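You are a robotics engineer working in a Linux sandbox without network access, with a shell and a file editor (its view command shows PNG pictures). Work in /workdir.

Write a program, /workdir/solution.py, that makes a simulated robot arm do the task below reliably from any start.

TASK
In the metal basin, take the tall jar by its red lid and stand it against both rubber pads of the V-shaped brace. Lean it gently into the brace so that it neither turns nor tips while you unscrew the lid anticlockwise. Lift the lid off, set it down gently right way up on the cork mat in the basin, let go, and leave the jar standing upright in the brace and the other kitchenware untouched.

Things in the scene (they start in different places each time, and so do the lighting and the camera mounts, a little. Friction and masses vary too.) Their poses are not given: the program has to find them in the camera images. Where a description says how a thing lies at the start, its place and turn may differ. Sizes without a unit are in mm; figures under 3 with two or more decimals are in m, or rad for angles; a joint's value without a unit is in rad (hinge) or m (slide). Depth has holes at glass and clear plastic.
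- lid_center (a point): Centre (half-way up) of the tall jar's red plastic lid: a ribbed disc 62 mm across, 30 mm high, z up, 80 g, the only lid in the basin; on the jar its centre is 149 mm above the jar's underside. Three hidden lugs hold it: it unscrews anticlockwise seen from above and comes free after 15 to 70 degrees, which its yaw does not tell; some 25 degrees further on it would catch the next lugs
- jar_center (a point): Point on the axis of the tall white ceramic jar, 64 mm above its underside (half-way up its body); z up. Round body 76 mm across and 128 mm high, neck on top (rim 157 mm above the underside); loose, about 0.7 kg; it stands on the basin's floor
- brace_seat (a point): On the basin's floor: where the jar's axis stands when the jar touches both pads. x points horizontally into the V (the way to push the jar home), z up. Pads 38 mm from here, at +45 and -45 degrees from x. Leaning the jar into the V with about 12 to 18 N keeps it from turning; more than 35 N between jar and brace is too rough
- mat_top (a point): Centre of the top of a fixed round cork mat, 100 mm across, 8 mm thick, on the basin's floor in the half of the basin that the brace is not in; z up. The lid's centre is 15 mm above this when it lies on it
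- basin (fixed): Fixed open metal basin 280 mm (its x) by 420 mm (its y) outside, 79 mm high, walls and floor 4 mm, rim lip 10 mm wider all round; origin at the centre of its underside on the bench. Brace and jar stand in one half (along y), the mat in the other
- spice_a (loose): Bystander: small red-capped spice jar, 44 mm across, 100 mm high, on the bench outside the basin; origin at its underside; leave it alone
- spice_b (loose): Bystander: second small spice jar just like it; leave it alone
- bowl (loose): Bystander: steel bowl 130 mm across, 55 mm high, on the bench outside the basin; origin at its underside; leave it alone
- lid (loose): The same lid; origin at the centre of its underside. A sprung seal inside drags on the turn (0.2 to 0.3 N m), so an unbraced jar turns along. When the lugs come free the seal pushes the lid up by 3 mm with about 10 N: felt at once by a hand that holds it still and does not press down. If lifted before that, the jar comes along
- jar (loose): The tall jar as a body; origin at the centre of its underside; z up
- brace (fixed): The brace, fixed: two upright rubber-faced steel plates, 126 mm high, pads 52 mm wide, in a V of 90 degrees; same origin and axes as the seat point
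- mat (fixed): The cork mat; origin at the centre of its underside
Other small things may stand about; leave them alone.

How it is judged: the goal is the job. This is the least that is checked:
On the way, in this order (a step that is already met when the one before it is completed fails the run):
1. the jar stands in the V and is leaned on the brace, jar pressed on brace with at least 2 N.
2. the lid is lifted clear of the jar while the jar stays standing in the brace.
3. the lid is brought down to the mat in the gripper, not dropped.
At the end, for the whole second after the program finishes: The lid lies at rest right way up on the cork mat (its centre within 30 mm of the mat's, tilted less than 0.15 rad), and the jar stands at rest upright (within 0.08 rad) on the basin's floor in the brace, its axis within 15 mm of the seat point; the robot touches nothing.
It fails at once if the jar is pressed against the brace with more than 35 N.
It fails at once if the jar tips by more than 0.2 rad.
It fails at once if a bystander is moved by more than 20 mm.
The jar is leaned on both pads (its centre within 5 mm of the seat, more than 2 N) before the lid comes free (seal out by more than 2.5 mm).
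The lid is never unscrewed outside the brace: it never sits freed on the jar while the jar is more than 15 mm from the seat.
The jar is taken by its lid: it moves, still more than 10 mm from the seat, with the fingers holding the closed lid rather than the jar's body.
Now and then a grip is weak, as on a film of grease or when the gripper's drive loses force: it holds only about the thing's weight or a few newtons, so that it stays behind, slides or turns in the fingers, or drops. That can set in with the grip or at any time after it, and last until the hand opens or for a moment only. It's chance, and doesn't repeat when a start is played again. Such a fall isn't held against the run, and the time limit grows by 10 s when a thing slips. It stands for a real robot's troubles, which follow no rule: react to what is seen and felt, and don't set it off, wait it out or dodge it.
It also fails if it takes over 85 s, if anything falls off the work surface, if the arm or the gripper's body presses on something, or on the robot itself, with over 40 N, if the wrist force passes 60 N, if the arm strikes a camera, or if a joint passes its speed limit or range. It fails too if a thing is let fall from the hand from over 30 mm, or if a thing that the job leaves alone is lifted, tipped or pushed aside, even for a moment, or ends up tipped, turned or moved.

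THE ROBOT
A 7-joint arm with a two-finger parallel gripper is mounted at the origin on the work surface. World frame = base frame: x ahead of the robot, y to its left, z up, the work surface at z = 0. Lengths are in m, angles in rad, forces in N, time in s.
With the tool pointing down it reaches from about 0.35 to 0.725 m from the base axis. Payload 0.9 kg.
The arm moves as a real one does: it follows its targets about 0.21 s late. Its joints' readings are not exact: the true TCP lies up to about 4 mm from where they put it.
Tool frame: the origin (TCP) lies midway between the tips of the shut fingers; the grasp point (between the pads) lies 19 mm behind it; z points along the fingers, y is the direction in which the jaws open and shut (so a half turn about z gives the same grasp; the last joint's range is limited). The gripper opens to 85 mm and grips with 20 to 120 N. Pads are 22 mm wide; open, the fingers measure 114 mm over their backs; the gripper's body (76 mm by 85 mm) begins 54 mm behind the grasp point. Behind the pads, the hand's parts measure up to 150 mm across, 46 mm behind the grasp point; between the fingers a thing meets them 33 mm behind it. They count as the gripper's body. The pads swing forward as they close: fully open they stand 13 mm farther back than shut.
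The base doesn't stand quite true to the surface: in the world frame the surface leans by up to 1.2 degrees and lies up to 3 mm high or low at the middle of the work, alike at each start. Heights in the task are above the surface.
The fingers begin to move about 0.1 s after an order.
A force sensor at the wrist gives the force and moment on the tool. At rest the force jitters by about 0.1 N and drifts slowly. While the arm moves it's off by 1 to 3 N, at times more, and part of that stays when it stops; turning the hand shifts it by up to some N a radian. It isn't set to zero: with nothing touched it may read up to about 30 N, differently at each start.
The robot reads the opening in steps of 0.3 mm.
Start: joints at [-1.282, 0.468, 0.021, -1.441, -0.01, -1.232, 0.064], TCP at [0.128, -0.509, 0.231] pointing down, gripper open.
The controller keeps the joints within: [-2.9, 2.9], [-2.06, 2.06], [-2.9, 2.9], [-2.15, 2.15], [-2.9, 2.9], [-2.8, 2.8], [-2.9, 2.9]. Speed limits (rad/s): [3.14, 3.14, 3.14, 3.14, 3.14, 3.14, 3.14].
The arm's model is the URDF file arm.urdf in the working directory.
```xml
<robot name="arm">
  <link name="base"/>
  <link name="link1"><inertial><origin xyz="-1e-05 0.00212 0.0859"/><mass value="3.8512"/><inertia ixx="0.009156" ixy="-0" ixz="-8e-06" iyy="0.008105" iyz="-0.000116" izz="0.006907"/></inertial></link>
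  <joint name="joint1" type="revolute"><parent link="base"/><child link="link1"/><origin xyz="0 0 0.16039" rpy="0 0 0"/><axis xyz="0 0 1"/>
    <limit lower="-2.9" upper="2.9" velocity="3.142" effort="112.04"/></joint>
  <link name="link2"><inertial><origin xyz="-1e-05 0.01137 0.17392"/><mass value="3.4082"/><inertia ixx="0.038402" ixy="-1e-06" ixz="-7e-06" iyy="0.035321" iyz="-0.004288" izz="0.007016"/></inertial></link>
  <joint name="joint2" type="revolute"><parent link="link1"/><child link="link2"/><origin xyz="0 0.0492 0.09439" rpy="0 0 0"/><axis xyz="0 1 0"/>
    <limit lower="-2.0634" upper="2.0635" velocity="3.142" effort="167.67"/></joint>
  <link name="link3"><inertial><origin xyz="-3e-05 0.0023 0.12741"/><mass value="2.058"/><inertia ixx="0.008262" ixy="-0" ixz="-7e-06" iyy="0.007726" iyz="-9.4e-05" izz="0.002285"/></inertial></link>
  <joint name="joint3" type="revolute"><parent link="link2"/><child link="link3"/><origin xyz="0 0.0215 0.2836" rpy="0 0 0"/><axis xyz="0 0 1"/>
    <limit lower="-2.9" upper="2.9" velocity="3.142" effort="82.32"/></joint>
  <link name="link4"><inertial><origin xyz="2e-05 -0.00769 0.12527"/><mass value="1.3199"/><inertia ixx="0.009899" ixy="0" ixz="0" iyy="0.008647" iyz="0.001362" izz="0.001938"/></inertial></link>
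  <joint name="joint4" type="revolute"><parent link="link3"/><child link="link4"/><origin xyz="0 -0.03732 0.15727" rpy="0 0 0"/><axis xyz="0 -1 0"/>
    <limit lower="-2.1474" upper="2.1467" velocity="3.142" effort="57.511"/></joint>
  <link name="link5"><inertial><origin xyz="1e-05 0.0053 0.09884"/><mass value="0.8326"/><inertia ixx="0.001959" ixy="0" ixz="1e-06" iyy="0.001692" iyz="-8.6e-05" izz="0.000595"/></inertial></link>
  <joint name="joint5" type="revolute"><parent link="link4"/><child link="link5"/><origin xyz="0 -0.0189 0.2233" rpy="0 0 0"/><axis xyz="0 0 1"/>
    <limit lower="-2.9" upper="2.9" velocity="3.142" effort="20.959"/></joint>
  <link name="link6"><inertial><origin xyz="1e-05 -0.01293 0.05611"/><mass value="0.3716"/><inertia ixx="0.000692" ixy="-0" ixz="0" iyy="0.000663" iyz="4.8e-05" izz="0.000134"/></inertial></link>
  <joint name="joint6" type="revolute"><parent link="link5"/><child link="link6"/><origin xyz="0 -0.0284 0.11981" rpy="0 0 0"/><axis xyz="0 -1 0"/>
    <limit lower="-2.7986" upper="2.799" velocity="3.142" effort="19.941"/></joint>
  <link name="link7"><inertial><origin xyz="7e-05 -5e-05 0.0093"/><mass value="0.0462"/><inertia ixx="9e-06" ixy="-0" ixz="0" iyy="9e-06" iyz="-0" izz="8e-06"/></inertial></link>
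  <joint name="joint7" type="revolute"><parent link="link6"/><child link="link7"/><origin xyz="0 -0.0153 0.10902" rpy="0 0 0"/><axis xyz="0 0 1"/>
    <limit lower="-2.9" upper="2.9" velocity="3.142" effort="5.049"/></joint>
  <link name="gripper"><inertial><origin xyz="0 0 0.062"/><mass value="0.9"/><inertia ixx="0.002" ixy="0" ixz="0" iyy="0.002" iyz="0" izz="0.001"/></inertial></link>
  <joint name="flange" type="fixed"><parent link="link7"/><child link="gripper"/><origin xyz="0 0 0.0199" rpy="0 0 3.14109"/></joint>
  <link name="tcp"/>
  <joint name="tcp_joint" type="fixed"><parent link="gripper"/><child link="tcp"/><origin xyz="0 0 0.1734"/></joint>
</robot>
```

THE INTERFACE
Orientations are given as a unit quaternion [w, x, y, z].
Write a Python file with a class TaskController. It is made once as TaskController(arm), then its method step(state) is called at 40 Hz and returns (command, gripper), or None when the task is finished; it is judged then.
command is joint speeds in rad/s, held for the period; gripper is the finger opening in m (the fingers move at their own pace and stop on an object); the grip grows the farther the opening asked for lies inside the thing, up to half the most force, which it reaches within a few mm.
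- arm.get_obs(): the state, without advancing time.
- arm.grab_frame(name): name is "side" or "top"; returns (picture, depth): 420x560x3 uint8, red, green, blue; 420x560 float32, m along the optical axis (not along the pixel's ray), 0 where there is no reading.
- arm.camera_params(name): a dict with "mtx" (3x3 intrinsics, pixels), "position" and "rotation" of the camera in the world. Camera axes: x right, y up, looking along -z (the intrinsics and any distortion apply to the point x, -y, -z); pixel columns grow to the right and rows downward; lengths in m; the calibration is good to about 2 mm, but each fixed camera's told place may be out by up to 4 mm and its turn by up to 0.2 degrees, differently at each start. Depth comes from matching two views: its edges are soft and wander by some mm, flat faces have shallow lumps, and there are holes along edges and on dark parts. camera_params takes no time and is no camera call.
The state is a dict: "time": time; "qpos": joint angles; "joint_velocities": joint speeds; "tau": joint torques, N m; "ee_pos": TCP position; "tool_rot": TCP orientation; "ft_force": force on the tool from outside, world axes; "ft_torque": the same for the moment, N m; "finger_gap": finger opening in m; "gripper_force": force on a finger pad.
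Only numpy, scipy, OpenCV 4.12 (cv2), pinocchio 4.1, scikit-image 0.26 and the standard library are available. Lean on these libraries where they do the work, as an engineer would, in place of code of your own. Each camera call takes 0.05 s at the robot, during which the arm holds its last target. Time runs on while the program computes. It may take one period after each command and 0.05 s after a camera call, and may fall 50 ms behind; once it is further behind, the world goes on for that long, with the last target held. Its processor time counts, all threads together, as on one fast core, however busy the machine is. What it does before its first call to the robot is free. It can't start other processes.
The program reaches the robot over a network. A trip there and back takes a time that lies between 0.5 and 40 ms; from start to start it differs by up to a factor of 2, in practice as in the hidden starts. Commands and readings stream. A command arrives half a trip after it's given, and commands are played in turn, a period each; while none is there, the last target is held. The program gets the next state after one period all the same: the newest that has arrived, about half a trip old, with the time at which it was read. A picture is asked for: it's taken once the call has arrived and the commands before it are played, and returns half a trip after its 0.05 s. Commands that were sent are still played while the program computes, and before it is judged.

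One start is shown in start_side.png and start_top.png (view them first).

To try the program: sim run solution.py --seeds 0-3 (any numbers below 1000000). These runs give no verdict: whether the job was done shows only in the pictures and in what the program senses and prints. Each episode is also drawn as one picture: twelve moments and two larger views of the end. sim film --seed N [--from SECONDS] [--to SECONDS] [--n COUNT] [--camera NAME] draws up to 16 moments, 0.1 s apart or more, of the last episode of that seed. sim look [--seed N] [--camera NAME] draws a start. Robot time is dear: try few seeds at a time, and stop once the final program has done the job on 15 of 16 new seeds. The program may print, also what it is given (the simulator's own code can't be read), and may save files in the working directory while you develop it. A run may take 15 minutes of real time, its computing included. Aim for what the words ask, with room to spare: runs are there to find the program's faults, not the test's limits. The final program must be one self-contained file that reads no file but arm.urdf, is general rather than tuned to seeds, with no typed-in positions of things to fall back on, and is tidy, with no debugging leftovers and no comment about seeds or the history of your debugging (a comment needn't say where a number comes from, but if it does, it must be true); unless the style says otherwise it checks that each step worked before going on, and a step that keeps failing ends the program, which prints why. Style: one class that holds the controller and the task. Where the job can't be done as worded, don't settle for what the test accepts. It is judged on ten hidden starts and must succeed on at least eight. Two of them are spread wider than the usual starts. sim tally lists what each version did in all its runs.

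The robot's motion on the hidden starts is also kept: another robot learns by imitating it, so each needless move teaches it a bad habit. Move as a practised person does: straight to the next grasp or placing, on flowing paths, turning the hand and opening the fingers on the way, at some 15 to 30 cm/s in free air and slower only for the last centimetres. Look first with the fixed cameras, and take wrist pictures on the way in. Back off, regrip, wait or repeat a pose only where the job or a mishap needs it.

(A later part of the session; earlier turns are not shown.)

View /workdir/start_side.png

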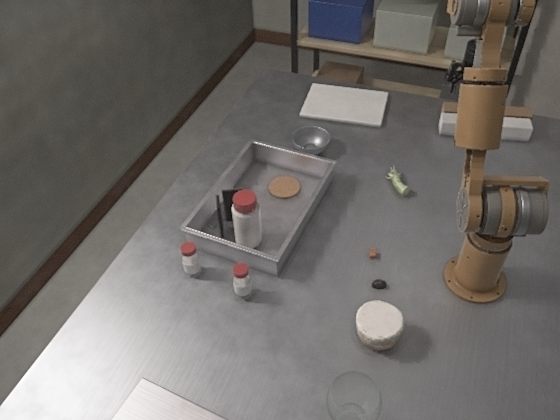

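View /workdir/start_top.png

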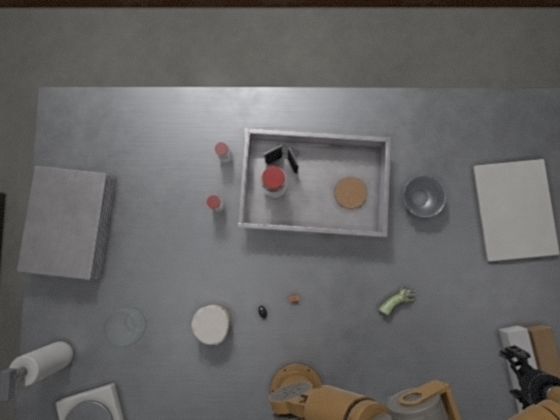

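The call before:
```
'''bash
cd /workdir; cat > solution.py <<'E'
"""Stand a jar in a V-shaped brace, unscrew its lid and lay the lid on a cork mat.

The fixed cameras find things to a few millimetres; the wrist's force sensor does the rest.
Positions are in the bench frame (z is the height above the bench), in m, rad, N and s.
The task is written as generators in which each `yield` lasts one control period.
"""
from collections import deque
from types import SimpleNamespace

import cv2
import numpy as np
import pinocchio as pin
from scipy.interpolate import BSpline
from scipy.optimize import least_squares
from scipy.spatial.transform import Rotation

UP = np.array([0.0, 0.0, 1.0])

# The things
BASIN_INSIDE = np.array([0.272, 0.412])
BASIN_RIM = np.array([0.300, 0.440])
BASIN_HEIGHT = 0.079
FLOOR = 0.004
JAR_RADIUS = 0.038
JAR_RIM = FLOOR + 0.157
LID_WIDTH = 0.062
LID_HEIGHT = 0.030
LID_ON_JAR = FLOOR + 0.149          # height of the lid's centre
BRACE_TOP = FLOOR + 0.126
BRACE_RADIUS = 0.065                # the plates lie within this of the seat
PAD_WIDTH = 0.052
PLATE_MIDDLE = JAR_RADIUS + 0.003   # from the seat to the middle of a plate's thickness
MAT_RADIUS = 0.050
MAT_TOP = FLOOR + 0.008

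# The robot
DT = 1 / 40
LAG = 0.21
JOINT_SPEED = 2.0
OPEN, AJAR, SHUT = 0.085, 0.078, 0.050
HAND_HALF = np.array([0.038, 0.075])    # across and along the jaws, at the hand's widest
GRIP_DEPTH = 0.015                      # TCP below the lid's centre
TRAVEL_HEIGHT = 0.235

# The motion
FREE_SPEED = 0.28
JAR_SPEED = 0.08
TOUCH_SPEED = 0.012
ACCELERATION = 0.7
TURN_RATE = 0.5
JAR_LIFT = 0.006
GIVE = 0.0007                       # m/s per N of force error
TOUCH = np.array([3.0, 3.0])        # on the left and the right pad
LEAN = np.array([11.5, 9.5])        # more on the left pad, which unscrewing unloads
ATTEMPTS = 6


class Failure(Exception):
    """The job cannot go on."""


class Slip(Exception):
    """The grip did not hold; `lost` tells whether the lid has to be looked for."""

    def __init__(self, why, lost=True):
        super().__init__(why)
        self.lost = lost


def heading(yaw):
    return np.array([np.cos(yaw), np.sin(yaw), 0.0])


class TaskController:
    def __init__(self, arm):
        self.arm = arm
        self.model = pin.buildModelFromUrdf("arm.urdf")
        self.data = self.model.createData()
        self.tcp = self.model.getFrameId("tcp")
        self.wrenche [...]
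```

```text
seed 2: stopped at 11.79 s: the force at the wrist passed 60 N (11.79 s, 0.1 s of it while the program computed)
  peaks (forces smoothed over 0.04 s; joint_speed as a share of its limit): {'wrist_N': 62.17, 'joint_speed': 0.41}
seed 2 drawn, picture: /workdir/pics/film_14_2.png
1 run
 2.95 approac|-166.2 -54.5 227.0|-229.6 -55.6 235.7| -8.8   6.7  -3.9|-0.03  0.04  0.11|-19.2 -15.8 85.1  0
 3.02 approac|-149.1 -54.3 224.3|-210.7 -55.5 234.1| -7.3   8.8  -4.7|-0.03  0.04  0.11|-20.2 -16.8 85.1  0
 3.10 approac|-132.7 -54.0 221.1|-192.2 -55.3 232.2| -6.9   8.3  -5.2|-0.02  0.04  0.10|-21.1 -17.8 85.1  0
 3.17 approac|-117.1 -53.8 217.4|-174.4 -55.1 230.0| -6.9   8.7  -4.7|-0.02  0.03  0.11|-22.0 -18.8 85.1  0
 3.25 approac|-102.4 -53.6 213.0|-157.1 -54.9 227.5| -5.0   7.4  -6.1|-0.03  0.05  0.12|-22.8 -19.8 85.1  0
 3.33 approac|-88.7 -53.4 208.0|-140.5 -54.8 224.5| -6.3   6.9  -5.6|-0.03  0.05  0.11|-23.6 -20.7 85.1  0
 3.40 approac|-76.4 -53.2 202.1|-124.6 -54.6 221.0| -6.9   9.0  -4.4|-0.03  0.04  0.12|-24.3 -21.6 85.1  0
 3.48 approac|-65.5 -53.0 195.4|-109.5 -54.4 216.9| -5.9   7.9  -4.4|-0.03  0.05  0.12|-25.0 -22.4 85.1  0
 3.55 approac|-56.4 -52.9 187.7|-95.6 -54.4 212.1| -6.5   7.0  -5.7|-0.04  0.06  0.12|-25.7 -23.2 85.1  0
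 3.62 approac|-49.4 -52.8 179.5|-83.3 -54.8 206.5| -6.3   8.5  -6.5|-0.04  0.06  0.12|-26.3 -24.0 85.1  0
 3.70 approac|-44.5 -52.7 171.0|-72.1 -55.0 200.1| -7.0   8.0  -5.9|-0.03  0.06  0.12|-26.8 -24.7 85.1  0
 3.77 approac|-41.3 -52.7 163.0|-62.4 -54.9 192.9| -5.3   7.6  -4.7|-0.03  0.07  0.12|-27.3 -25.3 85.1  0
 3.85 approac|-39.5 -52.6 155.7|-54.7 -54.6 185.1| -5.4   7.8  -5.6|-0.04  0.06  0.13|-27.7 -25.9 85.1  0
 3.92 approac|-38.5 -52.6 149.5|-48.7 -53.9 176.7| -7.3   6.6  -6.5|-0.04  0.06  0.13|-28.0 -26.5 85.1  0
 4.00 approac|-38.1 -52.6 144.6|-44.5 -53.4 168.3| -6.5   7.1  -5.8|-0.03  0.05  0.13|-28.3 -27.0 85.1  0
 4.08 approac|-38.0 -52.6 141.0|-41.1 -52.3 161.3| -6.0   7.1  -5.0|-0.03  0.05  0.12|-28.5 -27.4 85.1  0
 4.15 approac|-37.9 -52.6 138.8|-38.8 -51.3 155.4| -6.4   8.5  -3.9|-0.05  0.06  0.13|-28.6 -27.8 85.1  0
 4.22 approac|-37.9 -52.6 138.0|-38.0 -51.4 149.8| -6.7   8.5  -5.4|-0.04  0.05  0.13|-28.6 -28.1 85.1  0
 4.25 settle |-37.9 -52.6 138.0|-38.0 -51.6 148.2| -7.2   8.4  -5.1|-0.04  0.04  0.13|-28.6 -28.2 85.1  0
 4.30 settle |-37.9 -52.6 138.0|-37.9 -51.8 145.3| -5.9   8.2  -4.8|-0.04  0.04  0.13|-28.6 -28.3 85.1  0
 4.38 settle |-37.9 -52.6 138.0|-37.8 -52.0 142.4| -6.5   8.0  -4.1|-0.03  0.04  0.13|-28.6 -28.5 85.1  0
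 4.45 settle |-37.9 -52.6 138.0|-37.7 -52.0 140.7| -6.9   7.8  -4.5|-0.03  0.05  0.14|-28.6 -28.6 85.1  0
 4.53 settle |-37.9 -52.6 138.0|-37.6 -52.1 139.9| -6.3   8.3  -4.7|-0.04  0.05  0.13|-28.6 -28.6 85.1  0
 4.60 settle |-37.9 -52.6 138.0|-37.6 -52.1 139.4| -6.6   8.1  -4.4|-0.04  0.04  0.13|-28.6 -28.6 85.1  0
 4.67 settle |-37.9 -52.6 138.0|-37.6 -52.1 139.2| -6.9   8.0  -4.7|-0.04  0.04  0.13|-28.6 -28.6 85.1  0
 4.75 settle |-37.9 -52.6 138.0|-37.6 -52.2 139.0| -6.5   7.8  -4.5|-0.03  0.04  0.13|-28.6 -28.6 85.1  0
 4.83 close  |-37.9 -52.6 138.0|-37.6 -52.2 138.9|  0.0   0.0   0.0| 0.00  0.00  0.00|-28.6 -28.6 85.1  0
 4.90 close  |-37.9 -52.6 138.0|-37.6 -52.2 138.8| -0.2   0.0   0.3|-0.01 -0.00  0.00|-28.6 -28.6 85.1  0
 4.97 close  |-37.9 -52.6 138.0|-37.6 -52.3 138.7| -0.2   0.2   0.1|-0.00  0.00  0.01|-28.6 -28.6 83.5  0
 5.05 close  |-37.9 -52.6 138.0|-37.6 -52.3 138.7| -0.3   0.0   0.2| 0.00 -0.00 -0.00|-28.6 -28.6 74.0  0
 5.12 close  |-37.9 -52.6 138.0|-37.4 -51.3 138.8|  0.5   1.3   1.7|-0.22  0.07  0.00|-28.6 -28.6 63.6  1
 5.20 close  |-37.9 -52.6 138.0|-37.3 -51.3 139.2| -1.5  -2.1  17.4| 0.33 -0.30 -0.01|-28.6 -28.6 61.0 64
 5.28 close  |-37.9 -52.6 138.0|-37.3 -51.3 139.2| -1.7  -2.4  17.4| 0.34 -0.30 -0.01|-28.6 -28.6 61.0 64
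 5.35 close  |-37.9 -52.6 138.0|-37.3 -51.3 139.2| -1.8  -2.5  17.4| 0.35 -0.30 -0.01|-28.6 -28.6 61.0 64
 5.42 close  |-37.9 -52.6 138.0|-37.3 -51.3 139.2| -1.8  -2.4  17.4| 0.34 -0.32 -0.01|-28.6 -28.6 61.0 64
 5.50 close  |-37.9 -52.6 138.0|-37.3 -51.3 139.2| -1.8  -2.4  17.5| 0.34 -0.31 -0.01|-28.6 -28.6 61.0 64
 5.58 close  |-37.9 -52.6 138.0|-37.3 -51.3 139.2| -1.8  -2.5  17.5| 0.35 -0.31 -0.01|-28.6 -28.6 61.0 64
 5.65 close  |-37.9 -52.6 138.0|-37.3 -51.3 139.2| -1.8  -2.5  17.4| 0.34 -0.32 -0.01|-28.6 -28.6 61.0 64
 5.72 close  |-37.9 -52.6 138.0|-37.3 -51.3 139.2| -1.8  -2.5  17.5| 0.34 -0.31 -0.02|-28.6 -28.6 61.0 64
 5.80 close  |-37.9 -52.6 138.0|-37.3 -51.3 139.2| -1.8  -2.5  17.5| 0.34 -0.31 -0.01|-28.6 -28.6 61.0 64
 5.88 close  |-37.9 -52.6 138.0|-37.3 -51.3 139.2| -1.9  -2.4  17.4| 0.34 -0.31 -0.00|-28.6 -28.6 61.0 64
 5.95 close  |-37.9 -52.6 138.0|-37.3 -51.3 139.2| -1.8  -2.5  17.4| 0.34 -0.32 -0.01|-28.6 -28.6 61.0 64
 6.00 lift   |-37.9 -52.6 138.1|-37.3 -51.3 139.2| -2.0  -2.5  17.5| 0.34 -0.32 -0.01|-28.6 -28.6 61.0 64
 6.03 lift   |-37.9 -52.6 138.2|-37.3 -51.3 139.2| -1.9  -2.5  17.4| 0.35 -0.32 -0.01|-28.6 -28.6 61.0 64
 6.10 lift   |-37.9 -52.6 139.1|-37.3 -51.3 139.2| -1.8  -2.5  17.6| 0.35 -0.31 -0.00|-28.6 -28.6 61.0 64
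 6.17 lift   |-37.9 -52.6 140.5|-37.3 -51.3 139.2| -1.8  -2.5  17.5| 0.34 -0.31 -0.01|-28.6 -28.6 61.0 64
 6.25 lift   |-37.9 -52.6 142.0|-37.3 -51.3 139.2| -0.9  -1.6  16.8| 0.17 -0.17 -0.01|-28.6 -28.6 61.0 64
 6.33 lift   |-37.9 -52.6 143.5|-37.4 -51.4 139.3| -0.2  -0.2  11.5|-0.12 -0.01 -0.01|-28.6 -28.6 61.0 64
 6.40 lift   |-37.9 -52.6 144.6|-37.4 -51.4 139.3|  1.0   1.5   5.8|-0.51  0.22 -0.01|-28.6 -28.6 61.0 63
 6.47 lift   |-37.9 -52.6 145.0|-37.7 -51.8 139.4|  1.4   1.7   0.6|-0.52  0.32  0.01|-28.6 -28.6 61.0 64
 6.55 lift   |-37.9 -52.6 145.0|-38.7 -52.8 139.6|  1.1   0.7  -2.3|-0.42  0.22  0.00|-28.6 -28.6 61.0 65
 6.62 lift   |-37.9 -52.6 145.0|-39.7 -53.9 140.0| -0.1   0.0  -7.3| 0.06 -0.06  0.00|-28.6 -28.6 61.0 66
 6.70 lift   |-37.9 -52.6 145.0|-39.9 -54.1 140.8| -1.3  -0.2  -6.7| 0.04  0.02 -0.00|-28.6 -28.6 61.0 66
 6.78 lift   |-37.9 -52.6 145.0|-39.2 -53.4 142.3| -0.4  -0.1  -7.2|-0.06 -0.01 -0.01|-28.6 -28.6 61.0 66
 6.85 lift   |-37.9 -52.6 145.0|-38.5 -53.0 143.6|  0.5  -0.3  -7.3|-0.02  0.05 -0.00|-28.6 -28.6 61.0 66
 6.92 lift   |-37.9 -52.6 145.0|-38.2 -52.7 144.4|  0.0  -0.2  -7.0|-0.03  0.02 -0.00|-28.6 -28.6 61.0 66
 7.00 lift   |-37.9 -52.6 145.0|-38.0 -52.6 144.8|  0.2   0.3  -6.8|-0.02  0.02 -0.00|-28.6 -28.6 61.0 66
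 7.08 carry  |-37.8 -52.5 145.0|-37.9 -52.6 145.1|  0.1   0.4  -6.6|-0.02  0.02  0.01|-28.6 -28.6 61.0 66
 7.15 carry  |-36.7 -50.5 145.0|-37.8 -52.5 145.3|  0.1   0.1  -6.9|-0.02  0.01 -0.00|-28.6 -28.6 61.0 66
 7.22 carry  |-34.3 -46.5 145.0|-37.7 -52.4 145.4| -0.5   0.3  -7.5| 0.01 -0.01  0.00|-28.6 -28.6 61.0 66
 7.30 carry  |-31.2 -41.1 145.0|-37.1 -51.8 146.4| -1.2   0.1  -7.9| 0.05 -0.05 -0.00|-28.6 -28.6 61.0 66
 7.38 carry  |-27.5 -34.7 145.0|-35.3 -49.9 148.3| -1.3  -0.4  -6.1| 0.04 -0.06  0.00|-28.6 -28.6 61.0 66
 7.45 carry  |-23.7 -28.1 145.0|-32.4 -46.7 148.7|  0.2  -0.4  -5.6| 0.05  0.01 -0.01|-28.6 -28.5 61.0 66
 7.53 carry  |-19.9 -21.6 145.0|-29.5 -42.4 148.0| -1.2  -0.5  -7.1| 0.04 -0.01  0.00|-28.6 -28.5 61.0 66
 7.60 carry  |-16.5 -15.8 145.0|-26.5 -37.0 147.2| -0.3  -0.3  -7.6| 0.03 -0.01 -0.00|-28.6 -28.5 61.0 66
 7.67 carry  |-13.9 -11.3 145.0|-23.0 -31.0 146.9| -1.1   1.3  -7.0|-0.01 -0.00 -0.01|-28.6 -28.5 61.0 66
 7.75 carry  |-12.3  -8.6 145.0|-19.5 -24.9 146.9| -1.4   0.8  -5.6|-0.03  0.01  0.00|-28.6 -28.5 61.0 66
 7.83 carry  |-12.0  -8.0 145.0|-16.2 -19.4 146.8|  0.2  -1.3  -5.5|-0.06  0.04 -0.01|-28.6 -28.6 61.0 66
 7.90 carry  |-12.0  -8.0 145.0|-13.6 -14.9 146.7| -0.0   0.3  -6.6|-0.07  0.06 -0.00|-28.6 -28.6 61.0 66
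 7.97 carry  |-12.0  -8.0 145.0|-12.2 -11.9 146.3|  0.6   0.8  -6.3|-0.07  0.04  0.01|-28.6 -28.6 61.0 66
 8.05 carry  |-12.0  -8.0 145.0|-11.7 -10.2 146.0|  0.0  -0.4  -7.2|-0.04  0.02 -0.00|-28.6 -28.6 61.0 66
 8.12 carry  |-12.0  -8.0 145.0|-11.6  -9.3 145.8|  0.1   0.4  -6.8|-0.03  0.01 -0.01|-28.6 -28.6 61.0 66
 8.20 carry  |-12.0  -8.0 145.0|-11.6  -8.8 145.8|  0.4  -0.1  -6.9|-0.02  0.00 -0.00|-28.6 -28.6 61.0 66
 8.28 carry  |-12.0  -8.0 145.0|-11.5  -8.4 145.8| -0.2  -0.2  -6.8|-0.03  0.01 -0.01|-28.6 -28.7 61.0 66
 8.35 carry  |-12.0  -8.0 145.0|-11.5  -8.2 145.8| -0.2  -0.0  -6.8|-0.02  0.01 -0.00|-28.6 -28.7 61.0 66
 8.40 padR   |-12.0  -7.9 145.0|-11.5  -8.2 145.8| -0.1   0.1  -6.7|-0.01  0.01  0.00|-28.6 -28.7 61.0 66
 8.43 padR   |-12.0  -7.7 145.0|-11.5  -8.1 145.8| -0.2   0.0  -6.8|-0.01  0.01 -0.01|-28.6 -28.7 61.0 66
 8.50 padR   |-12.0  -7.3 145.0|-11.5  -8.1 145.7| -0.1   0.0  -6.8|-0.02  0.00 -0.00|-28.6 -28.7 61.0 66
 8.57 padR   |-12.0  -6.8 145.0|-11.5  -7.9 145.7| -0.1  -0.0  -6.9|-0.00  0.00 -0.00|-28.6 -28.7 61.0 66
 8.65 padR   |-12.0  -6.4 145.0|-11.5  -7.6 145.7| -0.2  -0.4  -6.8| 0.00  0.03 -0.00|-28.6 -28.7 61.0 66
 8.72 padR   |-12.0  -5.9 145.0|-11.6  -7.2 145.7| -0.2   0.0  -7.0|-0.02 -0.01 -0.01|-28.6 -28.7 61.0 66
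 8.80 padR   |-12.0  -5.5 145.0|-11.7  -6.7 145.7| -0.1  -0.0  -6.9|-0.00  0.01 -0.00|-28.6 -28.7 61.0 66
 8.88 padR   |-12.0  -5.0 145.0|-11.7  -6.3 145.7| -0.3  -0.1  -6.7|-0.01  0.01 -0.01|-28.6 -28.7 61.0 66
 8.95 padR   |-12.0  -4.6 145.0|-11.7  -5.8 145.6| -0.3  -0.2  -7.0|-0.01  0.01 -0.00|-28.6 -28.7 61.0 66
 9.03 padR   |-12.0  -4.1 145.0|-11.7  -5.4 145.6| -0.4   0.1  -7.2|-0.01  0.01 -0.00|-28.6 -28.6 61.0 66
 9.10 padR   |-12.0  -3.7 145.0|-11.7  -4.9 145.6| -0.3   0.2  -7.0|-0.01  0.01 -0.00|-28.6 -28.6 61.0 66
 9.18 padR   |-12.0  -3.2 145.0|-11.7  -4.5 145.6| -0.1   0.3  -6.8|-0.02  0.00  0.01|-28.6 -28.6 61.0 66
 9.25 padR   |-12.0  -2.8 145.0|-11.7  -4.0 145.6|  0.1   0.2  -6.7|-0.01  0.00  0.00|-28.6 -28.6 61.0 66
 9.32 padR   |-12.0  -2.3 145.0|-11.7  -3.6 145.7| -0.1  -0.2  -6.8|-0.01  0.01 -0.01|-28.6 -28.6 61.0 66
 9.40 padR   |-12.0  -1.9 145.0|-11.7  -3.1 145.7| -0.1  -0.3  -7.2|-0.01  0.01 -0.01|-28.6 -28.6 61.0 66
 9.47 padR   |-12.0  -1.4 145.0|-11.7  -2.7 145.7| -0.2   0.1  -7.0|-0.01  0.01  0.00|-28.6 -28.6 61.0 66
 9.55 padR   |-12.0  -1.0 145.0|-11.7  -2.2 145.6|  0.3  -0.0  -6.7|-0.01  0.00 -0.00|-28.6 -28.6 61.0 66
 9.62 padR   |-12.0  -0.5 145.0|-11.7  -1.8 145.7| -0.2   0.1  -6.5|-0.02  0.01  0.00|-28.6 -28.6 61.0 66
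 9.70 padR   |-12.0  -0.1 145.0|-11.7  -1.3 145.7|  0.2   0.2  -6.5|-0.01  0.00  0.00|-28.6 -28.6 61.0 66
 9.78 padR   |-12.0   0.4 145.0|-11.7  -0.8 145.7| -0.3  -0.1  -6.4|-0.00  0.01 -0.01|-28.6 -28.6 61.0 66
 9.85 padR   |-12.0   0.8 145.0|-11.8  -0.4 145.7| -0.3  -0.1  -6.6|-0.01  0.00 -0.00|-28.6 -28.6 61.0 66
 9.93 padR   |-12.0   1.3 145.0|-11.7   0.1 145.7| -0.4  -0.3  -7.0|-0.02  0.01 -0.01|-28.6 -28.6 61.0 66
10.00 padR   |-12.0   1.7 145.0|-11.7   0.5 145.7| -0.1  -0.0  -7.2|-0.01  0.01 -0.01|-28.6 -28.6 61.0 66
10.07 padR   |-12.0   2.2 145.0|-11.7   1.0 145.7| -0.1   0.3  -6.9|-0.02  0.00 -0.00|-28.6 -28.6 61.0 66
10.15 padR   |-12.0   2.6 145.0|-11.7   1.4 145.6| -0.2   0.3  -6.5|-0.02  0.01 -0.00|-28.6 -28.6 61.0 66
10.22 padR   |-12.0   3.1 145.0|-11.7   1.9 145.7| -0.1   0.5  -6.8|-0.02  0.01  0.00|-28.6 -28.6 61.0 66
10.30 padR   |-12.0   3.5 145.0|-11.7   2.3 145.7| -0.0   0.8  -7.0|-0.02  0.01  0.00|-28.6 -28.6 61.0 66
10.38 padR   |-12.0   4.0 145.0|-11.7   2.7 145.7| -0.0   0.4  -6.9|-0.01  0.00  0.00|-28.6 -28.6 61.0 66
10.45 padR   |-12.0   4.4 145.0|-11.7   3.2 145.7|  0.0   0.2  -6.4|-0.02  0.00  0.00|-28.6 -28.6 61.0 66
10.53 padR   |-12.0   4.9 145.0|-11.7   3.7 145.7| -0.1   0.3  -6.8|-0.02  0.01 -0.00|-28.6 -28.6 61.0 66
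10.60 padR   |-12.0   5.3 145.0|-11.8   4.1 145.7|  0.4   0.5  -7.0|-0.01  0.01 -0.00|-28.6 -28.6 61.0 66
10.68 padR   |-12.0   5.8 145.0|-11.8   4.6 145.7| -0.2   0.2  -7.0|-0.02  0.01  0.00|-28.6 -28.6 61.0 66
10.75 padR   |-12.0   6.2 145.0|-11.7   5.0 145.7|  0.1   0.2  -7.1|-0.01  0.01  0.00|-28.6 -28.6 61.0 66
10.82 padR   |-12.0   6.7 145.0|-11.8   5.5 145.7|  0.2  -0.1  -6.8|-0.02  0.01  0.00|-28.6 -28.6 61.0 66
10.90 padR   |-12.0   7.1 145.0|-11.8   5.9 145.7|  0.3   0.3  -6.7|-0.01  0.01  0.01|-28.6 -28.6 61.0 66
10.97 padR   |-12.0   7.6 145.0|-11.8   6.3 145.7|  0.2   0.3  -6.6| 0.02  0.01 -0.00|-28.6 -28.6 61.0 66
11.05 padR   |-12.0   8.0 145.0|-11.8   6.5 145.7|  0.3  -1.9  -5.8| 0.35  0.06  0.01|-28.6 -28.6 61.0 66
11.12 padR   |-12.0   8.3 145.0|-11.8   6.6 145.7|  0.3  -3.2  -5.3| 0.65  0.02  0.01|-28.6 -28.6 61.0 66
11.20 padR   |-12.0   8.3 145.0|-11.8   6.7 145.7|  0.0  -5.1  -3.9| 1.02 -0.02  0.02|-28.6 -28.6 61.0 67
11.28 padR   |-12.0   8.3 145.0|-11.8   6.7 145.7| -0.1  -6.5  -3.2| 1.28 -0.02  0.01|-28.6 -28.6 61.0 67
11.35 padR   |-12.0   8.3 145.0|-11.8   6.8 145.7| -0.2  -6.9  -3.0| 1.39 -0.03  0.01|-28.6 -28.6 61.0 67
11.43 padR   |-12.0   8.3 145.0|-11.8   6.8 145.7| -0.3  -7.0  -2.8| 1.43 -0.05  0.01|-28.6 -28.6 61.0 67
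11.50 padR   |-12.0   8.3 145.0|-11.8   6.8 145.7| -0.4  -7.2  -2.8| 1.45 -0.06  0.01|-28.6 -28.6 61.0 67
11.57 padR   |-12.0   8.3 145.0|-11.8   6.8 145.7| -0.4  -7.2  -2.7| 1.46 -0.06  0.01|-28.6 -28.6 61.0 67
11.65 padR   |-12.0   8.3 145.0|-11.8   6.8 145.7| -0.4  -7.3  -2.7| 1.47 -0.06  0.01|-28.6 -28.6 61.0 67
11.70 padL   |-11.9   8.3 145.0|-11.8   6.8 145.7| -0.5  -7.3  -2.7| 1.46 -0.06  0.01|-28.6 -28.6 61.0 67
11.72 padL   |-11.7   8.3 145.0|-11.8   6.8 145.7| -0.5  -7.3  -2.6| 1.47 -0.06  0.01|-28.6 -28.6 61.0 67
11.80 padL   |-11.3   8.3 145.0|-11.8   6.8 145.7| -0.5  -7.3  -2.7| 1.48 -0.06  0.01|-28.6 -28.6 61.0 67
11.88 padL   |-10.8   8.3 145.0|-11.8   6.8 145.7| -0.6  -7.5  -2.5| 1.51 -0.08  0.01|-28.6 -28.6 61.0 67
11.95 padL   |-10.4   8.3 145.0|-11.8   6.8 145.7| -0.8  -7.8  -2.2| 1.59 -0.11  0.01|-28.6 -28.6 61.0 67
12.03 padL   | -9.9   8.3 145.0|-11.8   6.9 145.8| -1.0  -7.2  -2.4| 1.54 -0.16 -0.00|-28.6 -28.6 61.0 67
12.10 padL   | -9.5   8.3 145.0|-11.6   7.1 145.7| -1.3  -7.3  -2.5| 1.48 -0.27 -0.03|-28.6 -28.6 61.0 67
12.18 padL   | -9.0   8.3 145.0|-11.5   7.3 145.7| -1.8  -7.3  -2.2| 1.45 -0.32 -0.04|-28.6 -28.6 61.0 67
12.25 padL   | -8.6   8.3 145.0|-11.3   7.6 145.7| -1.7  -7.4  -2.1| 1.42 -0.34 -0.05|-28.6 -28.6 61.0 67
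12.32 padL   | -8.1   8.3 145.0|-11.1   7.8 145.7| -1.9  -6.9  -2.1| 1.42 -0.35 -0.04|-28.6 -28.6 61.0 67
12.40 padL   | -7.7   8.3 145.0|-10.9   8.0 145.7| -2.1  -7.0  -1.9| 1.41 -0.36 -0.05|-28.6 -28.7 61.0 67
12.47 padL   | -7.2   8.3 145.0|-10.7   8.2 145.7| -2.2  -7.4  -1.9| 1.40 -0.36 -0.05|-28.6 -28.7 61.0 67
12.55 padL   | -6.8   8.3 145.0|-10.6   8.4 145.7| -1.9  -7.2  -1.5| 1.40 -0.37 -0.06|-28.6 -28.7 61.0 67
12.62 padL   | -6.3   8.3 145.0|-10.4   8.6 145.7| -2.0  -7.8  -1.4| 1.47 -0.38 -0.06|-28.6 -28.8 61.0 67
12.70 padL   | -5.9   8.3 145.0|-10.3   8.7 145.7| -2.4  -7.9  -1.6| 1.47 -0.47 -0.07|-28.6 -28.8 61.0 67
12.78 padL   | -5.4   8.3 145.0|-10.0   8.7 145.5| -3.0  -7.4  -2.6| 1.38 -0.56 -0.09|-28.6 -28.8 61.0 67
12.85 padL   | -5.0   8.3 145.0| -9.8   8.7 145.3| -2.8  -6.9  -3.5| 1.33 -0.61 -0.09|-28.6 -28.8 61.0 67
12.93 padL   | -4.5   8.3 145.0| -9.5   8.6 145.1| -3.0  -6.3  -3.9| 1.28 -0.64 -0.10|-28.6 -28.8 61.0 67
13.00 padL   | -4.1   8.3 145.0| -9.2   8.7 144.9| -3.6  -5.9  -4.5| 1.24 -0.67 -0.10|-28.6 -28.8 61.0 67
< truncated lines 144-272 >
... 11.1   8.3 143.6|  3.3   8.1 143.7|-13.0 -14.3  10.4| 2.79 -2.58 -0.35| 37.8  34.3 61.0 68
22.52 free   | 11.1   8.3 143.6|  3.3   8.0 143.8|-13.7 -14.5  12.1| 2.78 -2.65 -0.36| 37.8  35.5 61.0 68
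22.60 free   | 11.1   8.3 143.6|  3.3   8.0 143.8|-13.0 -15.1  12.3| 2.80 -2.66 -0.35| 37.8  36.4 61.0 69
22.68 free   | 11.1   8.3 143.6|  3.3   8.0 143.8|-13.4 -14.7  12.2| 2.81 -2.67 -0.36| 37.8  36.8 61.0 69
22.75 free   | 11.1   8.3 143.6|  3.3   8.0 143.8|-13.3 -14.7  11.9| 2.82 -2.67 -0.36| 37.8  37.1 61.0 69
22.82 free   | 11.1   8.3 143.6|  3.3   8.0 143.8|-13.3 -14.7  12.1| 2.81 -2.68 -0.35| 37.8  37.2 61.0 69
22.90 free   | 11.1   8.3 143.6|  3.3   8.0 143.8|-13.2 -14.8  12.2| 2.82 -2.67 -0.36| 37.8  37.3 61.0 69
22.93 relax  | 11.0   8.2 143.6|  3.3   8.0 143.8|-13.2 -14.8  12.2| 2.83 -2.68 -0.36| 37.8  37.3 61.0 69
22.98 relax  | 10.9   8.0 143.6|  3.3   8.0 143.8|-13.3 -14.8  12.1| 2.81 -2.69 -0.34| 37.8  37.3 61.0 69
23.05 relax  | 10.7   7.8 143.6|  3.3   8.0 143.8|-13.2 -15.0  12.1| 2.82 -2.68 -0.35| 37.8  37.3 61.0 69
23.12 relax  | 10.5   7.6 143.6|  3.3   8.0 143.8|-13.3 -15.0  12.2| 2.81 -2.68 -0.35| 37.8  37.4 61.0 69
23.20 relax  | 10.3   7.4 143.6|  3.3   8.0 143.8|-13.2 -15.0  12.2| 2.82 -2.67 -0.35| 37.8  37.4 61.0 69
23.27 relax  | 10.1   7.1 143.6|  3.3   8.0 143.8|-13.3 -15.0  12.2| 2.82 -2.68 -0.35| 37.8  37.4 61.0 69
23.35 relax  |  9.9   6.9 143.6|  3.3   8.0 143.9|-12.9 -14.2  10.3| 2.66 -2.57 -0.33| 37.8  37.4 61.0 68
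23.43 relax  |  9.6   6.7 143.6|  3.3   8.0 143.9|-11.7 -12.7   8.3| 2.42 -2.38 -0.29| 37.8  37.4 61.0 68
23.50 relax  |  9.4   6.5 143.6|  3.3   8.0 143.9|-11.6 -12.4   8.4| 2.36 -2.32 -0.29| 37.8  37.4 61.0 68
23.57 relax  |  9.2   6.3 143.6|  3.3   7.9 143.9|-11.1 -11.8   8.1| 2.23 -2.24 -0.27| 37.8  37.4 61.0 68
23.65 relax  |  9.0   6.1 143.6|  3.3   7.9 143.9|-10.9 -11.3   7.6| 2.11 -2.17 -0.26| 37.8  37.4 61.0 68
23.73 relax  |  8.8   5.8 143.6|  3.3   7.9 143.9|-10.5 -10.5   7.0| 1.98 -2.09 -0.24| 37.8  37.4 61.0 68
23.80 relax  |  8.6   5.6 143.6|  3.2   7.8 144.0|-10.1  -9.7   6.9| 1.88 -2.03 -0.23| 37.8  37.4 61.0 68
23.88 relax  |  8.4   5.4 143.6|  3.2   7.8 144.0| -9.3  -9.5   6.8| 1.83 -1.89 -0.22| 37.8  37.4 61.0 68
23.95 relax  |  8.1   5.2 143.6|  3.2   7.8 144.1| -9.2  -8.9   6.7| 1.71 -1.85 -0.22| 37.8  37.4 61.0 68
24.02 relax  |  7.9   5.0 143.6|  3.1   7.8 144.2| -8.7  -8.5   6.4| 1.64 -1.77 -0.21| 37.8  37.4 61.0 68
24.10 relax  |  7.7   4.8 143.6|  3.1   7.8 144.0| -8.5  -6.5   1.9| 1.31 -1.66 -0.17| 37.8  37.4 61.0 68
24.18 relax  |  7.5   4.6 143.6|  3.1   7.7 143.5| -7.2  -5.7   2.6| 1.15 -1.47 -0.17| 37.8  37.4 61.0 68
24.25 relax  |  7.3   4.5 143.6|  3.1   7.7 143.4| -6.8  -5.2   2.2| 1.06 -1.40 -0.17| 37.8  37.4 61.0 68
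24.32 relax  |  7.1   4.3 143.6|  3.1   7.7 143.5| -6.4  -4.6   1.8| 0.96 -1.30 -0.16| 37.8  37.4 61.0 67
24.40 relax  |  6.9   4.2 143.6|  3.1   7.7 143.5| -5.9  -4.2   1.1| 0.87 -1.20 -0.15| 37.8  37.5 61.0 67
24.48 relax  |  6.7   4.1 143.6|  3.1   7.7 143.5| -5.5  -3.7   0.8| 0.79 -1.12 -0.15| 37.8  37.5 61.0 67
24.55 relax  |  6.6   4.0 143.6|  3.1   7.7 143.5| -5.0  -3.3   0.5| 0.70 -1.05 -0.16| 37.8  37.5 61.0 67
24.62 relax  |  6.4   3.9 143.6|  3.0   7.6 143.6| -4.6  -3.1   0.1| 0.63 -0.96 -0.15| 37.8  37.5 61.0 67
24.70 relax  |  6.3   3.8 143.6|  3.0   7.6 143.6| -4.0  -2.8   0.1| 0.56 -0.88 -0.16| 37.8  37.5 61.0 67
24.77 relax  |  6.2   3.7 143.6|  3.0   7.6 143.6| -3.7  -2.2  -0.2| 0.51 -0.82 -0.16| 37.8  37.5 61.0 67
24.85 relax  |  6.1   3.7 143.6|  3.0   7.6 143.6| -3.9  -2.2   0.2| 0.52 -0.83 -0.16| 37.8  37.5 61.0 67
24.93 off    |  6.0   3.6 143.7|  3.1   7.4 143.7| -4.3  -1.0  -1.5| 0.29 -0.87 -0.14| 37.8  37.5 61.0 67
25.00 off    |  6.0   3.6 144.4|  3.2   6.9 143.7| -4.9   0.1  -2.2| 0.16 -0.98 -0.15| 37.8  37.6 61.0 67
25.07 off    |  6.0   3.6 145.9|  3.2   6.5 143.9| -5.0   0.1  -2.0| 0.13 -1.00 -0.15| 37.8  37.6 61.0 67
25.15 off    |  6.0   3.6 148.1|  3.2   6.5 144.1| -5.1   0.1  -2.0| 0.12 -1.05 -0.15| 37.8  37.6 61.0 67
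25.23 off    |  6.0   3.6 150.8|  3.3   6.5 144.6| -5.7  -0.2  -2.0| 0.12 -1.12 -0.14| 37.8  37.6 61.0 67
25.30 off    |  6.0   3.6 154.0|  3.2   6.4 145.3| -3.9   0.0  -1.7| 0.11 -0.85 -0.16| 37.8  37.6 61.0 67
25.38 off    |  6.0   3.6 157.5|  3.1   5.8 146.7| -3.2  -0.6  -2.1| 0.11 -0.69 -0.17| 37.8  37.6 61.0 67
25.45 off    |  6.0   3.6 161.1|  3.1   5.4 149.4| -5.2   0.7  -2.4| 0.02 -0.95 -0.16| 37.8  37.7 61.0 67
25.52 off    |  6.0   3.6 164.9|  3.6   5.4 152.9| -0.6   0.3  -2.5| 0.09 -0.07 -0.18| 37.8  37.7 61.0 67
25.60 off    |  6.0   3.6 168.6|  4.7   5.4 156.7| -2.7   0.8  -2.2|-0.01 -0.53 -0.18| 37.8  37.7 61.0 67
25.68 off    |  6.0   3.6 172.1|  6.1   5.2 160.7|  0.5   1.0  -1.1| 0.06 -0.02 -0.17| 37.8  37.8 61.0 67
25.75 off    |  6.0   3.6 175.4|  6.9   4.6 164.6|  0.5   0.3  -1.4| 0.07 -0.03 -0.17| 37.8  37.8 61.0 67
25.82 off    |  6.0   3.6 178.3|  6.9   4.3 168.2|  0.5   0.3  -0.4| 0.07 -0.04 -0.18| 37.8  37.9 61.0 67
25.90 off    |  6.0   3.6 180.7|  6.7   4.2 171.5|  0.9   0.1  -1.2| 0.07 -0.04 -0.18| 37.8  37.9 61.0 67
25.98 off    |  6.0   3.6 182.4|  6.6   4.0 174.6|  0.4   0.2  -1.0| 0.07 -0.04 -0.17| 37.8  37.8 61.0 67
26.05 off    |  6.0   3.6 183.4|  6.6   4.0 177.5|  0.6   1.2  -0.3| 0.07 -0.04 -0.18| 37.8  37.8 61.0 67
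26.12 off    |  6.0   3.6 183.6|  6.5   3.9 179.9|  0.1   0.1  -1.2| 0.07 -0.05 -0.18| 37.8  37.8 61.0 67
26.20 off    |  6.0   3.6 183.6|  6.5   3.9 181.8|  0.7   0.1  -1.0| 0.07 -0.04 -0.17| 37.8  37.8 61.0 67
26.27 off    |  6.0   3.6 183.6|  6.5   3.8 183.0|  0.4   0.8  -0.8| 0.07 -0.04 -0.17| 37.8  37.8 61.0 67
26.35 off    |  6.0   3.6 183.6|  6.5   3.7 183.6|  0.2   0.7  -1.0| 0.07 -0.04 -0.17| 37.8  37.8 61.0 67
26.43 off    |  6.0   3.6 183.6|  6.6   3.6 183.8|  0.2   0.4  -0.9| 0.07 -0.04 -0.17| 37.8  37.9 61.0 67
26.50 off    |  6.0   3.6 183.6|  6.5   3.6 184.0|  0.2   0.4  -1.2| 0.07 -0.04 -0.18| 37.8  37.9 61.0 67
26.52 tomat  |  6.1   3.5 183.6|  6.5   3.6 184.0|  0.1   0.4  -1.0| 0.06 -0.04 -0.18| 37.8  37.9 61.0 67
26.57 tomat  |  7.2   2.4 183.6|  6.5   3.6 184.1|  0.1   0.4  -1.0| 0.07 -0.04 -0.17| 37.8  37.9 61.0 67
26.65 tomat  | 10.8  -1.1 183.6|  6.5   3.6 184.1|  0.1   0.4  -0.7| 0.06 -0.04 -0.17| 37.8  37.9 61.0 67
26.73 tomat  | 16.6  -6.7 183.4|  6.6   3.6 184.2| -0.1   0.5  -0.9| 0.06 -0.05 -0.16| 37.8  37.9 61.0 67
26.80 tomat  | 24.2 -14.1 183.1|  7.6   2.7 184.5| -1.0   0.6  -0.4| 0.04 -0.07 -0.17| 37.8  37.8 61.0 67
26.88 tomat  | 33.5 -23.2 182.3| 10.9  -0.0 184.9| -0.5  -0.5  -0.6| 0.04 -0.07 -0.17| 37.8  37.7 61.0 67
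26.95 tomat  | 44.2 -33.6 181.0| 16.3  -4.8 185.4|  0.5  -0.2   0.7| 0.04 -0.06 -0.17| 37.8  37.7 61.0 67
27.02 tomat  | 56.0 -45.2 178.9| 23.4 -11.8 184.9|  0.7  -0.3   0.7| 0.04 -0.06 -0.17| 37.8  37.7 61.0 67
27.10 tomat  | 68.8 -57.6 175.8| 32.1 -20.4 183.8| -1.3   0.1  -0.4| 0.05 -0.07 -0.17| 37.8  37.8 61.0 67
27.18 tomat  | 82.1 -70.6 171.4| 42.2 -30.3 182.7|  0.7  -0.1  -1.1| 0.05 -0.06 -0.17| 37.8  37.8 61.0 67
27.25 tomat  | 95.7 -83.9 165.4| 53.6 -41.2 182.0| -0.0   0.3  -0.0| 0.06 -0.06 -0.17| 37.8  37.8 61.0 67
27.32 tomat  |109.1 -96.9 157.5| 66.0 -52.9 180.7| -0.5   1.2   0.7| 0.05 -0.05 -0.17| 37.8  37.8 61.0 67
27.40 tomat  |121.8 -109.3 147.5| 79.0 -65.2 177.2|  0.5  -0.1   0.3| 0.06 -0.05 -0.17| 37.8  37.8 61.0 67
27.48 tomat  |133.3 -120.5 135.3| 92.3 -78.1 171.7| -0.3  -0.7  -1.4| 0.06 -0.04 -0.18| 37.8  37.9 61.0 67
27.55 tomat  |143.1 -130.1 121.2|105.5 -90.9 164.3| -0.2   2.4  -0.4| 0.07 -0.03 -0.17| 37.8  37.9 61.0 67
27.62 tomat  |150.8 -137.6 105.8|118.2 -103.2 155.1|  1.3   1.0   0.1| 0.08 -0.03 -0.16| 37.8  37.9 61.0 67
27.70 tomat  |156.5 -143.1  90.0|129.9 -114.6 143.9|  0.5   0.6   0.4| 0.09 -0.03 -0.17| 37.8  37.9 61.0 67
27.77 tomat  |160.3 -146.8  74.7|140.1 -124.6 130.5| -0.4  -0.7   0.3| 0.08 -0.01 -0.17| 37.8  37.9 61.0 67
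27.85 tomat  |162.6 -149.1  60.7|148.2 -133.0 115.2|  0.3  -0.4  -0.1| 0.09 -0.01 -0.17| 37.8  37.9 61.0 67
27.93 tomat  |163.8 -150.3  48.6|154.4 -139.5  99.9| -0.9  -0.9   0.1| 0.09 -0.02 -0.19| 37.8  37.9 61.0 67
28.00 tomat  |164.4 -150.9  38.8|159.1 -144.2  85.2| -0.4   1.1  -0.7| 0.08 -0.03 -0.18| 37.8  37.9 61.0 67
28.07 tomat  |164.6 -151.1  31.8|162.3 -147.5  71.3|  1.3   0.1  -0.8| 0.08 -0.02 -0.19| 37.8  37.9 61.0 67
28.15 tomat  |164.7 -151.1  27.8|164.2 -149.5  58.8|  1.8  -0.6  -1.0| 0.09 -0.03 -0.18| 37.8  37.9 61.0 67
28.23 tomat  |164.7 -151.1  27.0|164.9 -150.3  48.0|  1.5   0.5  -0.2| 0.08 -0.03 -0.17| 37.8  37.9 61.0 67
28.30 tomat  |164.7 -151.1  27.0|165.0 -150.7  39.5|  0.0   0.9  -1.9| 0.07 -0.03 -0.18| 37.8  37.8 61.0 67
28.38 tomat  |164.7 -151.1  27.0|164.9 -150.8  34.0| -0.4   0.6  -1.1| 0.07 -0.04 -0.18| 37.8  37.8 61.0 67
28.45 tomat  |164.7 -151.1  27.0|165.0 -150.8  31.2| -0.1   0.6  -1.0| 0.06 -0.05 -0.18| 37.8  37.8 61.0 67
28.52 tomat  |164.7 -151.1  27.0|165.2 -150.7  29.8|  0.2   0.6  -0.3| 0.07 -0.04 -0.17| 37.8  37.8 61.0 67
28.60 tomat  |164.7 -151.1  27.0|165.3 -150.6  29.1| -0.0   0.5  -0.7| 0.07 -0.04 -0.17| 37.8  37.8 61.0 67
28.68 tomat  |164.7 -151.1  27.0|165.3 -150.7  28.7|  0.0   0.3  -0.9| 0.07 -0.04 -0.17| 37.8  37.8 61.0 67
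28.73 touch  |164.7 -151.1  26.8|165.3 -150.7  28.4|  0.1   0.0  -0.8| 0.08 -0.04 -0.17| 37.8  37.8 61.0 67
28.75 touch  |164.7 -151.1  26.5|165.3 -150.7  28.3|  0.1   0.2  -0.7| 0.07 -0.04 -0.17| 37.8  37.8 61.0 67
28.82 touch  |164.7 -151.1  25.8|165.3 -150.8  28.1|  0.3   0.3  -0.9| 0.08 -0.04 -0.17| 37.8  37.8 61.0 67
28.90 touch  |164.7 -151.1  25.0|165.2 -150.8  27.8|  0.3   0.3  -0.8| 0.06 -0.03 -0.17| 37.8  37.8 61.0 67
28.98 touch  |164.7 -151.1  24.3|165.2 -150.8  27.3|  0.6   0.2  -0.8| 0.07 -0.03 -0.17| 37.8  37.8 61.0 67
29.05 touch  |164.7 -151.1  23.5|165.2 -150.9  26.7|  0.9   0.4  -1.0| 0.07 -0.04 -0.17| 37.8  37.8 61.0 67
29.12 touch  |164.7 -151.1  22.8|165.2 -150.9  25.9|  0.9   0.2  -1.0| 0.07 -0.04 -0.16| 37.8  37.8 61.0 67
29.20 touch  |164.7 -151.1  22.0|165.1 -150.9  25.2|  0.4   0.1  -0.9| 0.07 -0.03 -0.17| 37.8  37.8 61.0 67
29.27 touch  |164.7 -151.1  21.3|165.1 -150.9  24.4|  0.2   0.0  -0.7| 0.07 -0.04 -0.17| 37.8  37.8 61.0 67
29.35 touch  |164.7 -151.1  20.5|165.1 -150.9  23.7|  0.1   0.2  -0.6| 0.07 -0.05 -0.18| 37.8  37.8 61.0 67
29.43 touch  |164.7 -151.1  19.8|165.1 -150.9  23.0|  0.2  -0.0  -0.6| 0.06 -0.04 -0.18| 37.8  37.8 61.0 67
29.50 touch  |164.7 -151.1  19.0|165.1 -150.9  22.2|  0.4  -0.0  -0.7| 0.06 -0.05 -0.17| 37.8  37.8 61.0 67
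29.57 touch  |164.7 -151.1  18.3|165.1 -150.9  21.5|  0.6   0.6  -0.6| 0.06 -0.04 -0.18| 37.8  37.8 61.0 67
29.65 touch  |164.7 -151.1  17.5|165.1 -150.9  20.7|  0.2   0.5  -0.6| 0.06 -0.04 -0.17| 37.8  37.8 61.0 67
29.73 touch  |164.7 -151.1  16.8|165.1 -150.9  20.0|  0.3   0.2  -0.5| 0.06 -0.04 -0.18| 37.8  37.8 61.0 67
29.80 touch  |164.7 -151.1  16.0|165.1 -150.9  19.2| -0.1   0.1  -1.0| 0.07 -0.04 -0.16| 37.8  37.8 61.0 67
29.88 touch  |164.7 -151.1  15.2|165.1 -150.9  18.5|  0.2   0.2  -0.5| 0.07 -0.05 -0.18| 37.8  37.8 61.0 67
29.95 touch  |164.7 -151.1  14.5|165.1 -150.9  17.7|  0.4   0.5  -0.9| 0.06 -0.04 -0.18| 37.8  37.8 61.0 67
30.02 touch  |164.7 -151.1  13.7|165.1 -150.9  17.0|  0.1   0.5  -0.5| 0.07 -0.04 -0.18| 37.8  37.8 61.0 67
30.10 touch  |164.7 -151.1  13.0|165.1 -150.9  16.2|  0.1  -0.1  -0.6| 0.06 -0.04 -0.18| 37.8  37.8 61.0 67
30.18 touch  |164.7 -151.1  12.2|165.1 -150.9  15.5|  0.1  -0.3  -0.6| 0.07 -0.04 -0.18| 37.8  37.8 61.0 67
30.25 touch  |164.7 -151.1  11.5|165.1 -150.9  14.7|  0.5  -0.2  -0.4| 0.06 -0.03 -0.17| 37.8  37.8 61.0 67
30.32 touch  |164.7 -151.1  10.7|165.1 -150.9  14.0|  0.4   0.2  -0.8| 0.07 -0.04 -0.17| 37.8  37.8 61.0 67
30.40 touch  |164.7 -151.1  10.0|165.1 -150.9  13.2|  0.9   0.0  -0.8| 0.06 -0.04 -0.17| 37.8  37.8 61.0 67
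30.48 touch  |164.7 -151.1   9.2|165.1 -150.9  12.5|  0.9   0.4  -0.5| 0.07 -0.03 -0.17| 37.8  37.8 61.0 67
30.55 touch  |164.7 -151.1   9.2|165.2 -150.9  12.2| -0.6  -1.1   5.1| 0.20 -0.22 -0.18| 37.8  37.8 61.0 68
30.62 touch  |164.7 -151.1   9.2|165.4 -150.8  12.2| -1.6  -1.7   8.6| 0.36 -0.37 -0.17| 37.8  37.8 61.0 68
30.70 touch  |164.7 -151.1   9.2|165.4 -150.8  12.2| -2.3  -2.3   9.6| 0.42 -0.50 -0.18| 37.8  37.8 61.0 68
30.77 touch  |164.7 -151.1   9.2|165.4 -150.8  12.1| -2.6  -2.5  10.3| 0.45 -0.53 -0.18| 37.8  37.8 61.0 68
30.85 touch  |164.7 -151.1   9.2|165.4 -150.8  12.1| -3.0  -2.7  10.9| 0.49 -0.61 -0.18| 37.8  37.8 61.0 68
30.93 touch  |164.7 -151.1   9.2|165.4 -150.8  12.1| -2.9  -2.6  11.0| 0.49 -0.61 -0.19| 37.8  37.8 61.0 68
31.00 touch  |164.7 -151.1   9.2|165.4 -150.8  12.1| -3.0  -2.6  11.1| 0.49 -0.61 -0.17| 37.8  37.8 61.0 68
31.07 open   |164.7 -151.1   9.2|165.4 -150.8  12.1| -3.0  -2.7  11.2| 0.50 -0.62 -0.17| 37.8  37.8 61.0 68
31.15 open   |164.7 -151.1   9.2|165.4 -150.8  12.1| -3.0  -2.8  11.2| 0.50 -0.62 -0.17| 37.8  37.8 61.0 68
31.23 open   |164.7 -151.1   9.2|165.5 -150.7  11.9|  1.1   0.1   0.1| 0.06 -0.02 -0.17| 37.8  37.8 62.3 10
31.30 open   |164.7 -151.1   9.2|165.7 -150.6  10.5|  0.5   0.3   0.4| 0.07 -0.03 -0.18| 37.8  37.8 72.4  0
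31.38 open   |164.7 -151.1   9.2|165.3 -150.9   9.7|  0.1   0.3   0.4| 0.07 -0.05 -0.17| 37.8  37.8 77.9  0
31.45 open   |164.7 -151.1   9.2|165.2 -150.9   9.5| -0.1   0.3   0.3| 0.07 -0.04 -0.17| 37.8  37.8 77.9  0
31.52 open   |164.7 -151.1   9.2|165.2 -150.9   9.5|  0.1   0.4   0.2| 0.07 -0.04 -0.17| 37.8  37.8 77.9  0
31.60 open   |164.7 -151.1   9.2|165.2 -150.9   9.5| -0.0   0.4   0.2| 0.07 -0.04 -0.17| 37.8  37.8 77.9  0
31.68 open   |164.7 -151.1   9.2|165.2 -150.9   9.5|  0.1   0.3   0.2| 0.06 -0.04 -0.18| 37.8  37.8 77.9  0
31.75 up     |164.7 -151.1   9.9|165.2 -150.9   9.5| -0.0   0.4   0.2| 0.06 -0.04 -0.18| 37.8  37.8 77.9  0
31.82 up     |164.7 -151.1  18.0|165.2 -150.9   9.5| -0.0   0.3   0.2| 0.06 -0.05 -0.18| 37.8  37.8 77.9  0
31.90 up     |164.7 -151.1  33.2|165.2 -150.9   9.5| -0.1   0.4   0.1| 0.07 -0.04 -0.18| 37.8  37.8 77.9  0
31.98 up     |164.7 -151.1  52.5|164.4 -151.3   9.9|  0.3   0.0  -1.0| 0.05 -0.03 -0.18| 37.8  37.8 77.9  0
32.05 up     |164.7 -151.1  72.7|162.1 -152.5  15.1| -0.5  -0.2  -1.9| 0.08 -0.06 -0.17| 37.8  37.8 77.9  0
32.12 up     |164.7 -151.1  91.0|162.2 -152.3  28.0| -0.7   0.7  -1.5| 0.07 -0.04 -0.18| 37.8  37.8 77.9  0
32.20 up     |164.7 -151.1 104.2|163.3 -151.5  45.2| -0.7   0.4  -0.2| 0.06 -0.03 -0.17| 37.8  37.8 77.9  0
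32.27 up     |164.7 -151.1 109.2|163.9 -151.0  63.1| -1.1  -0.1   0.0| 0.06 -0.04 -0.17| 37.8  37.8 77.9  0
32.35 up     |164.7 -151.1 109.2|164.3 -150.6  79.7| -0.4  -1.0   1.4| 0.06 -0.04 -0.18| 37.8  37.8 77.9  0
32.42 up     |164.7 -151.1 109.2|164.6 -150.3  92.5|  0.8  -0.8  -0.5| 0.06 -0.04 -0.17| 37.8  37.8 77.9  0
32.50 up     |164.7 -151.1 109.2|164.7 -150.5 100.3| -0.0  -0.1   0.6| 0.07 -0.04 -0.18| 37.8  37.8 77.9  0
32.58 up     |164.7 -151.1 109.2|164.6 -150.7 104.3| -0.0   0.6  -0.1| 0.07 -0.04 -0.18| 37.8  37.8 77.9  0
32.65 up     |164.7 -151.1 109.2|164.5 -150.9 106.3|  0.0   0.6  -0.2| 0.07 -0.04 -0.18| 37.8  37.8 77.9  0
```

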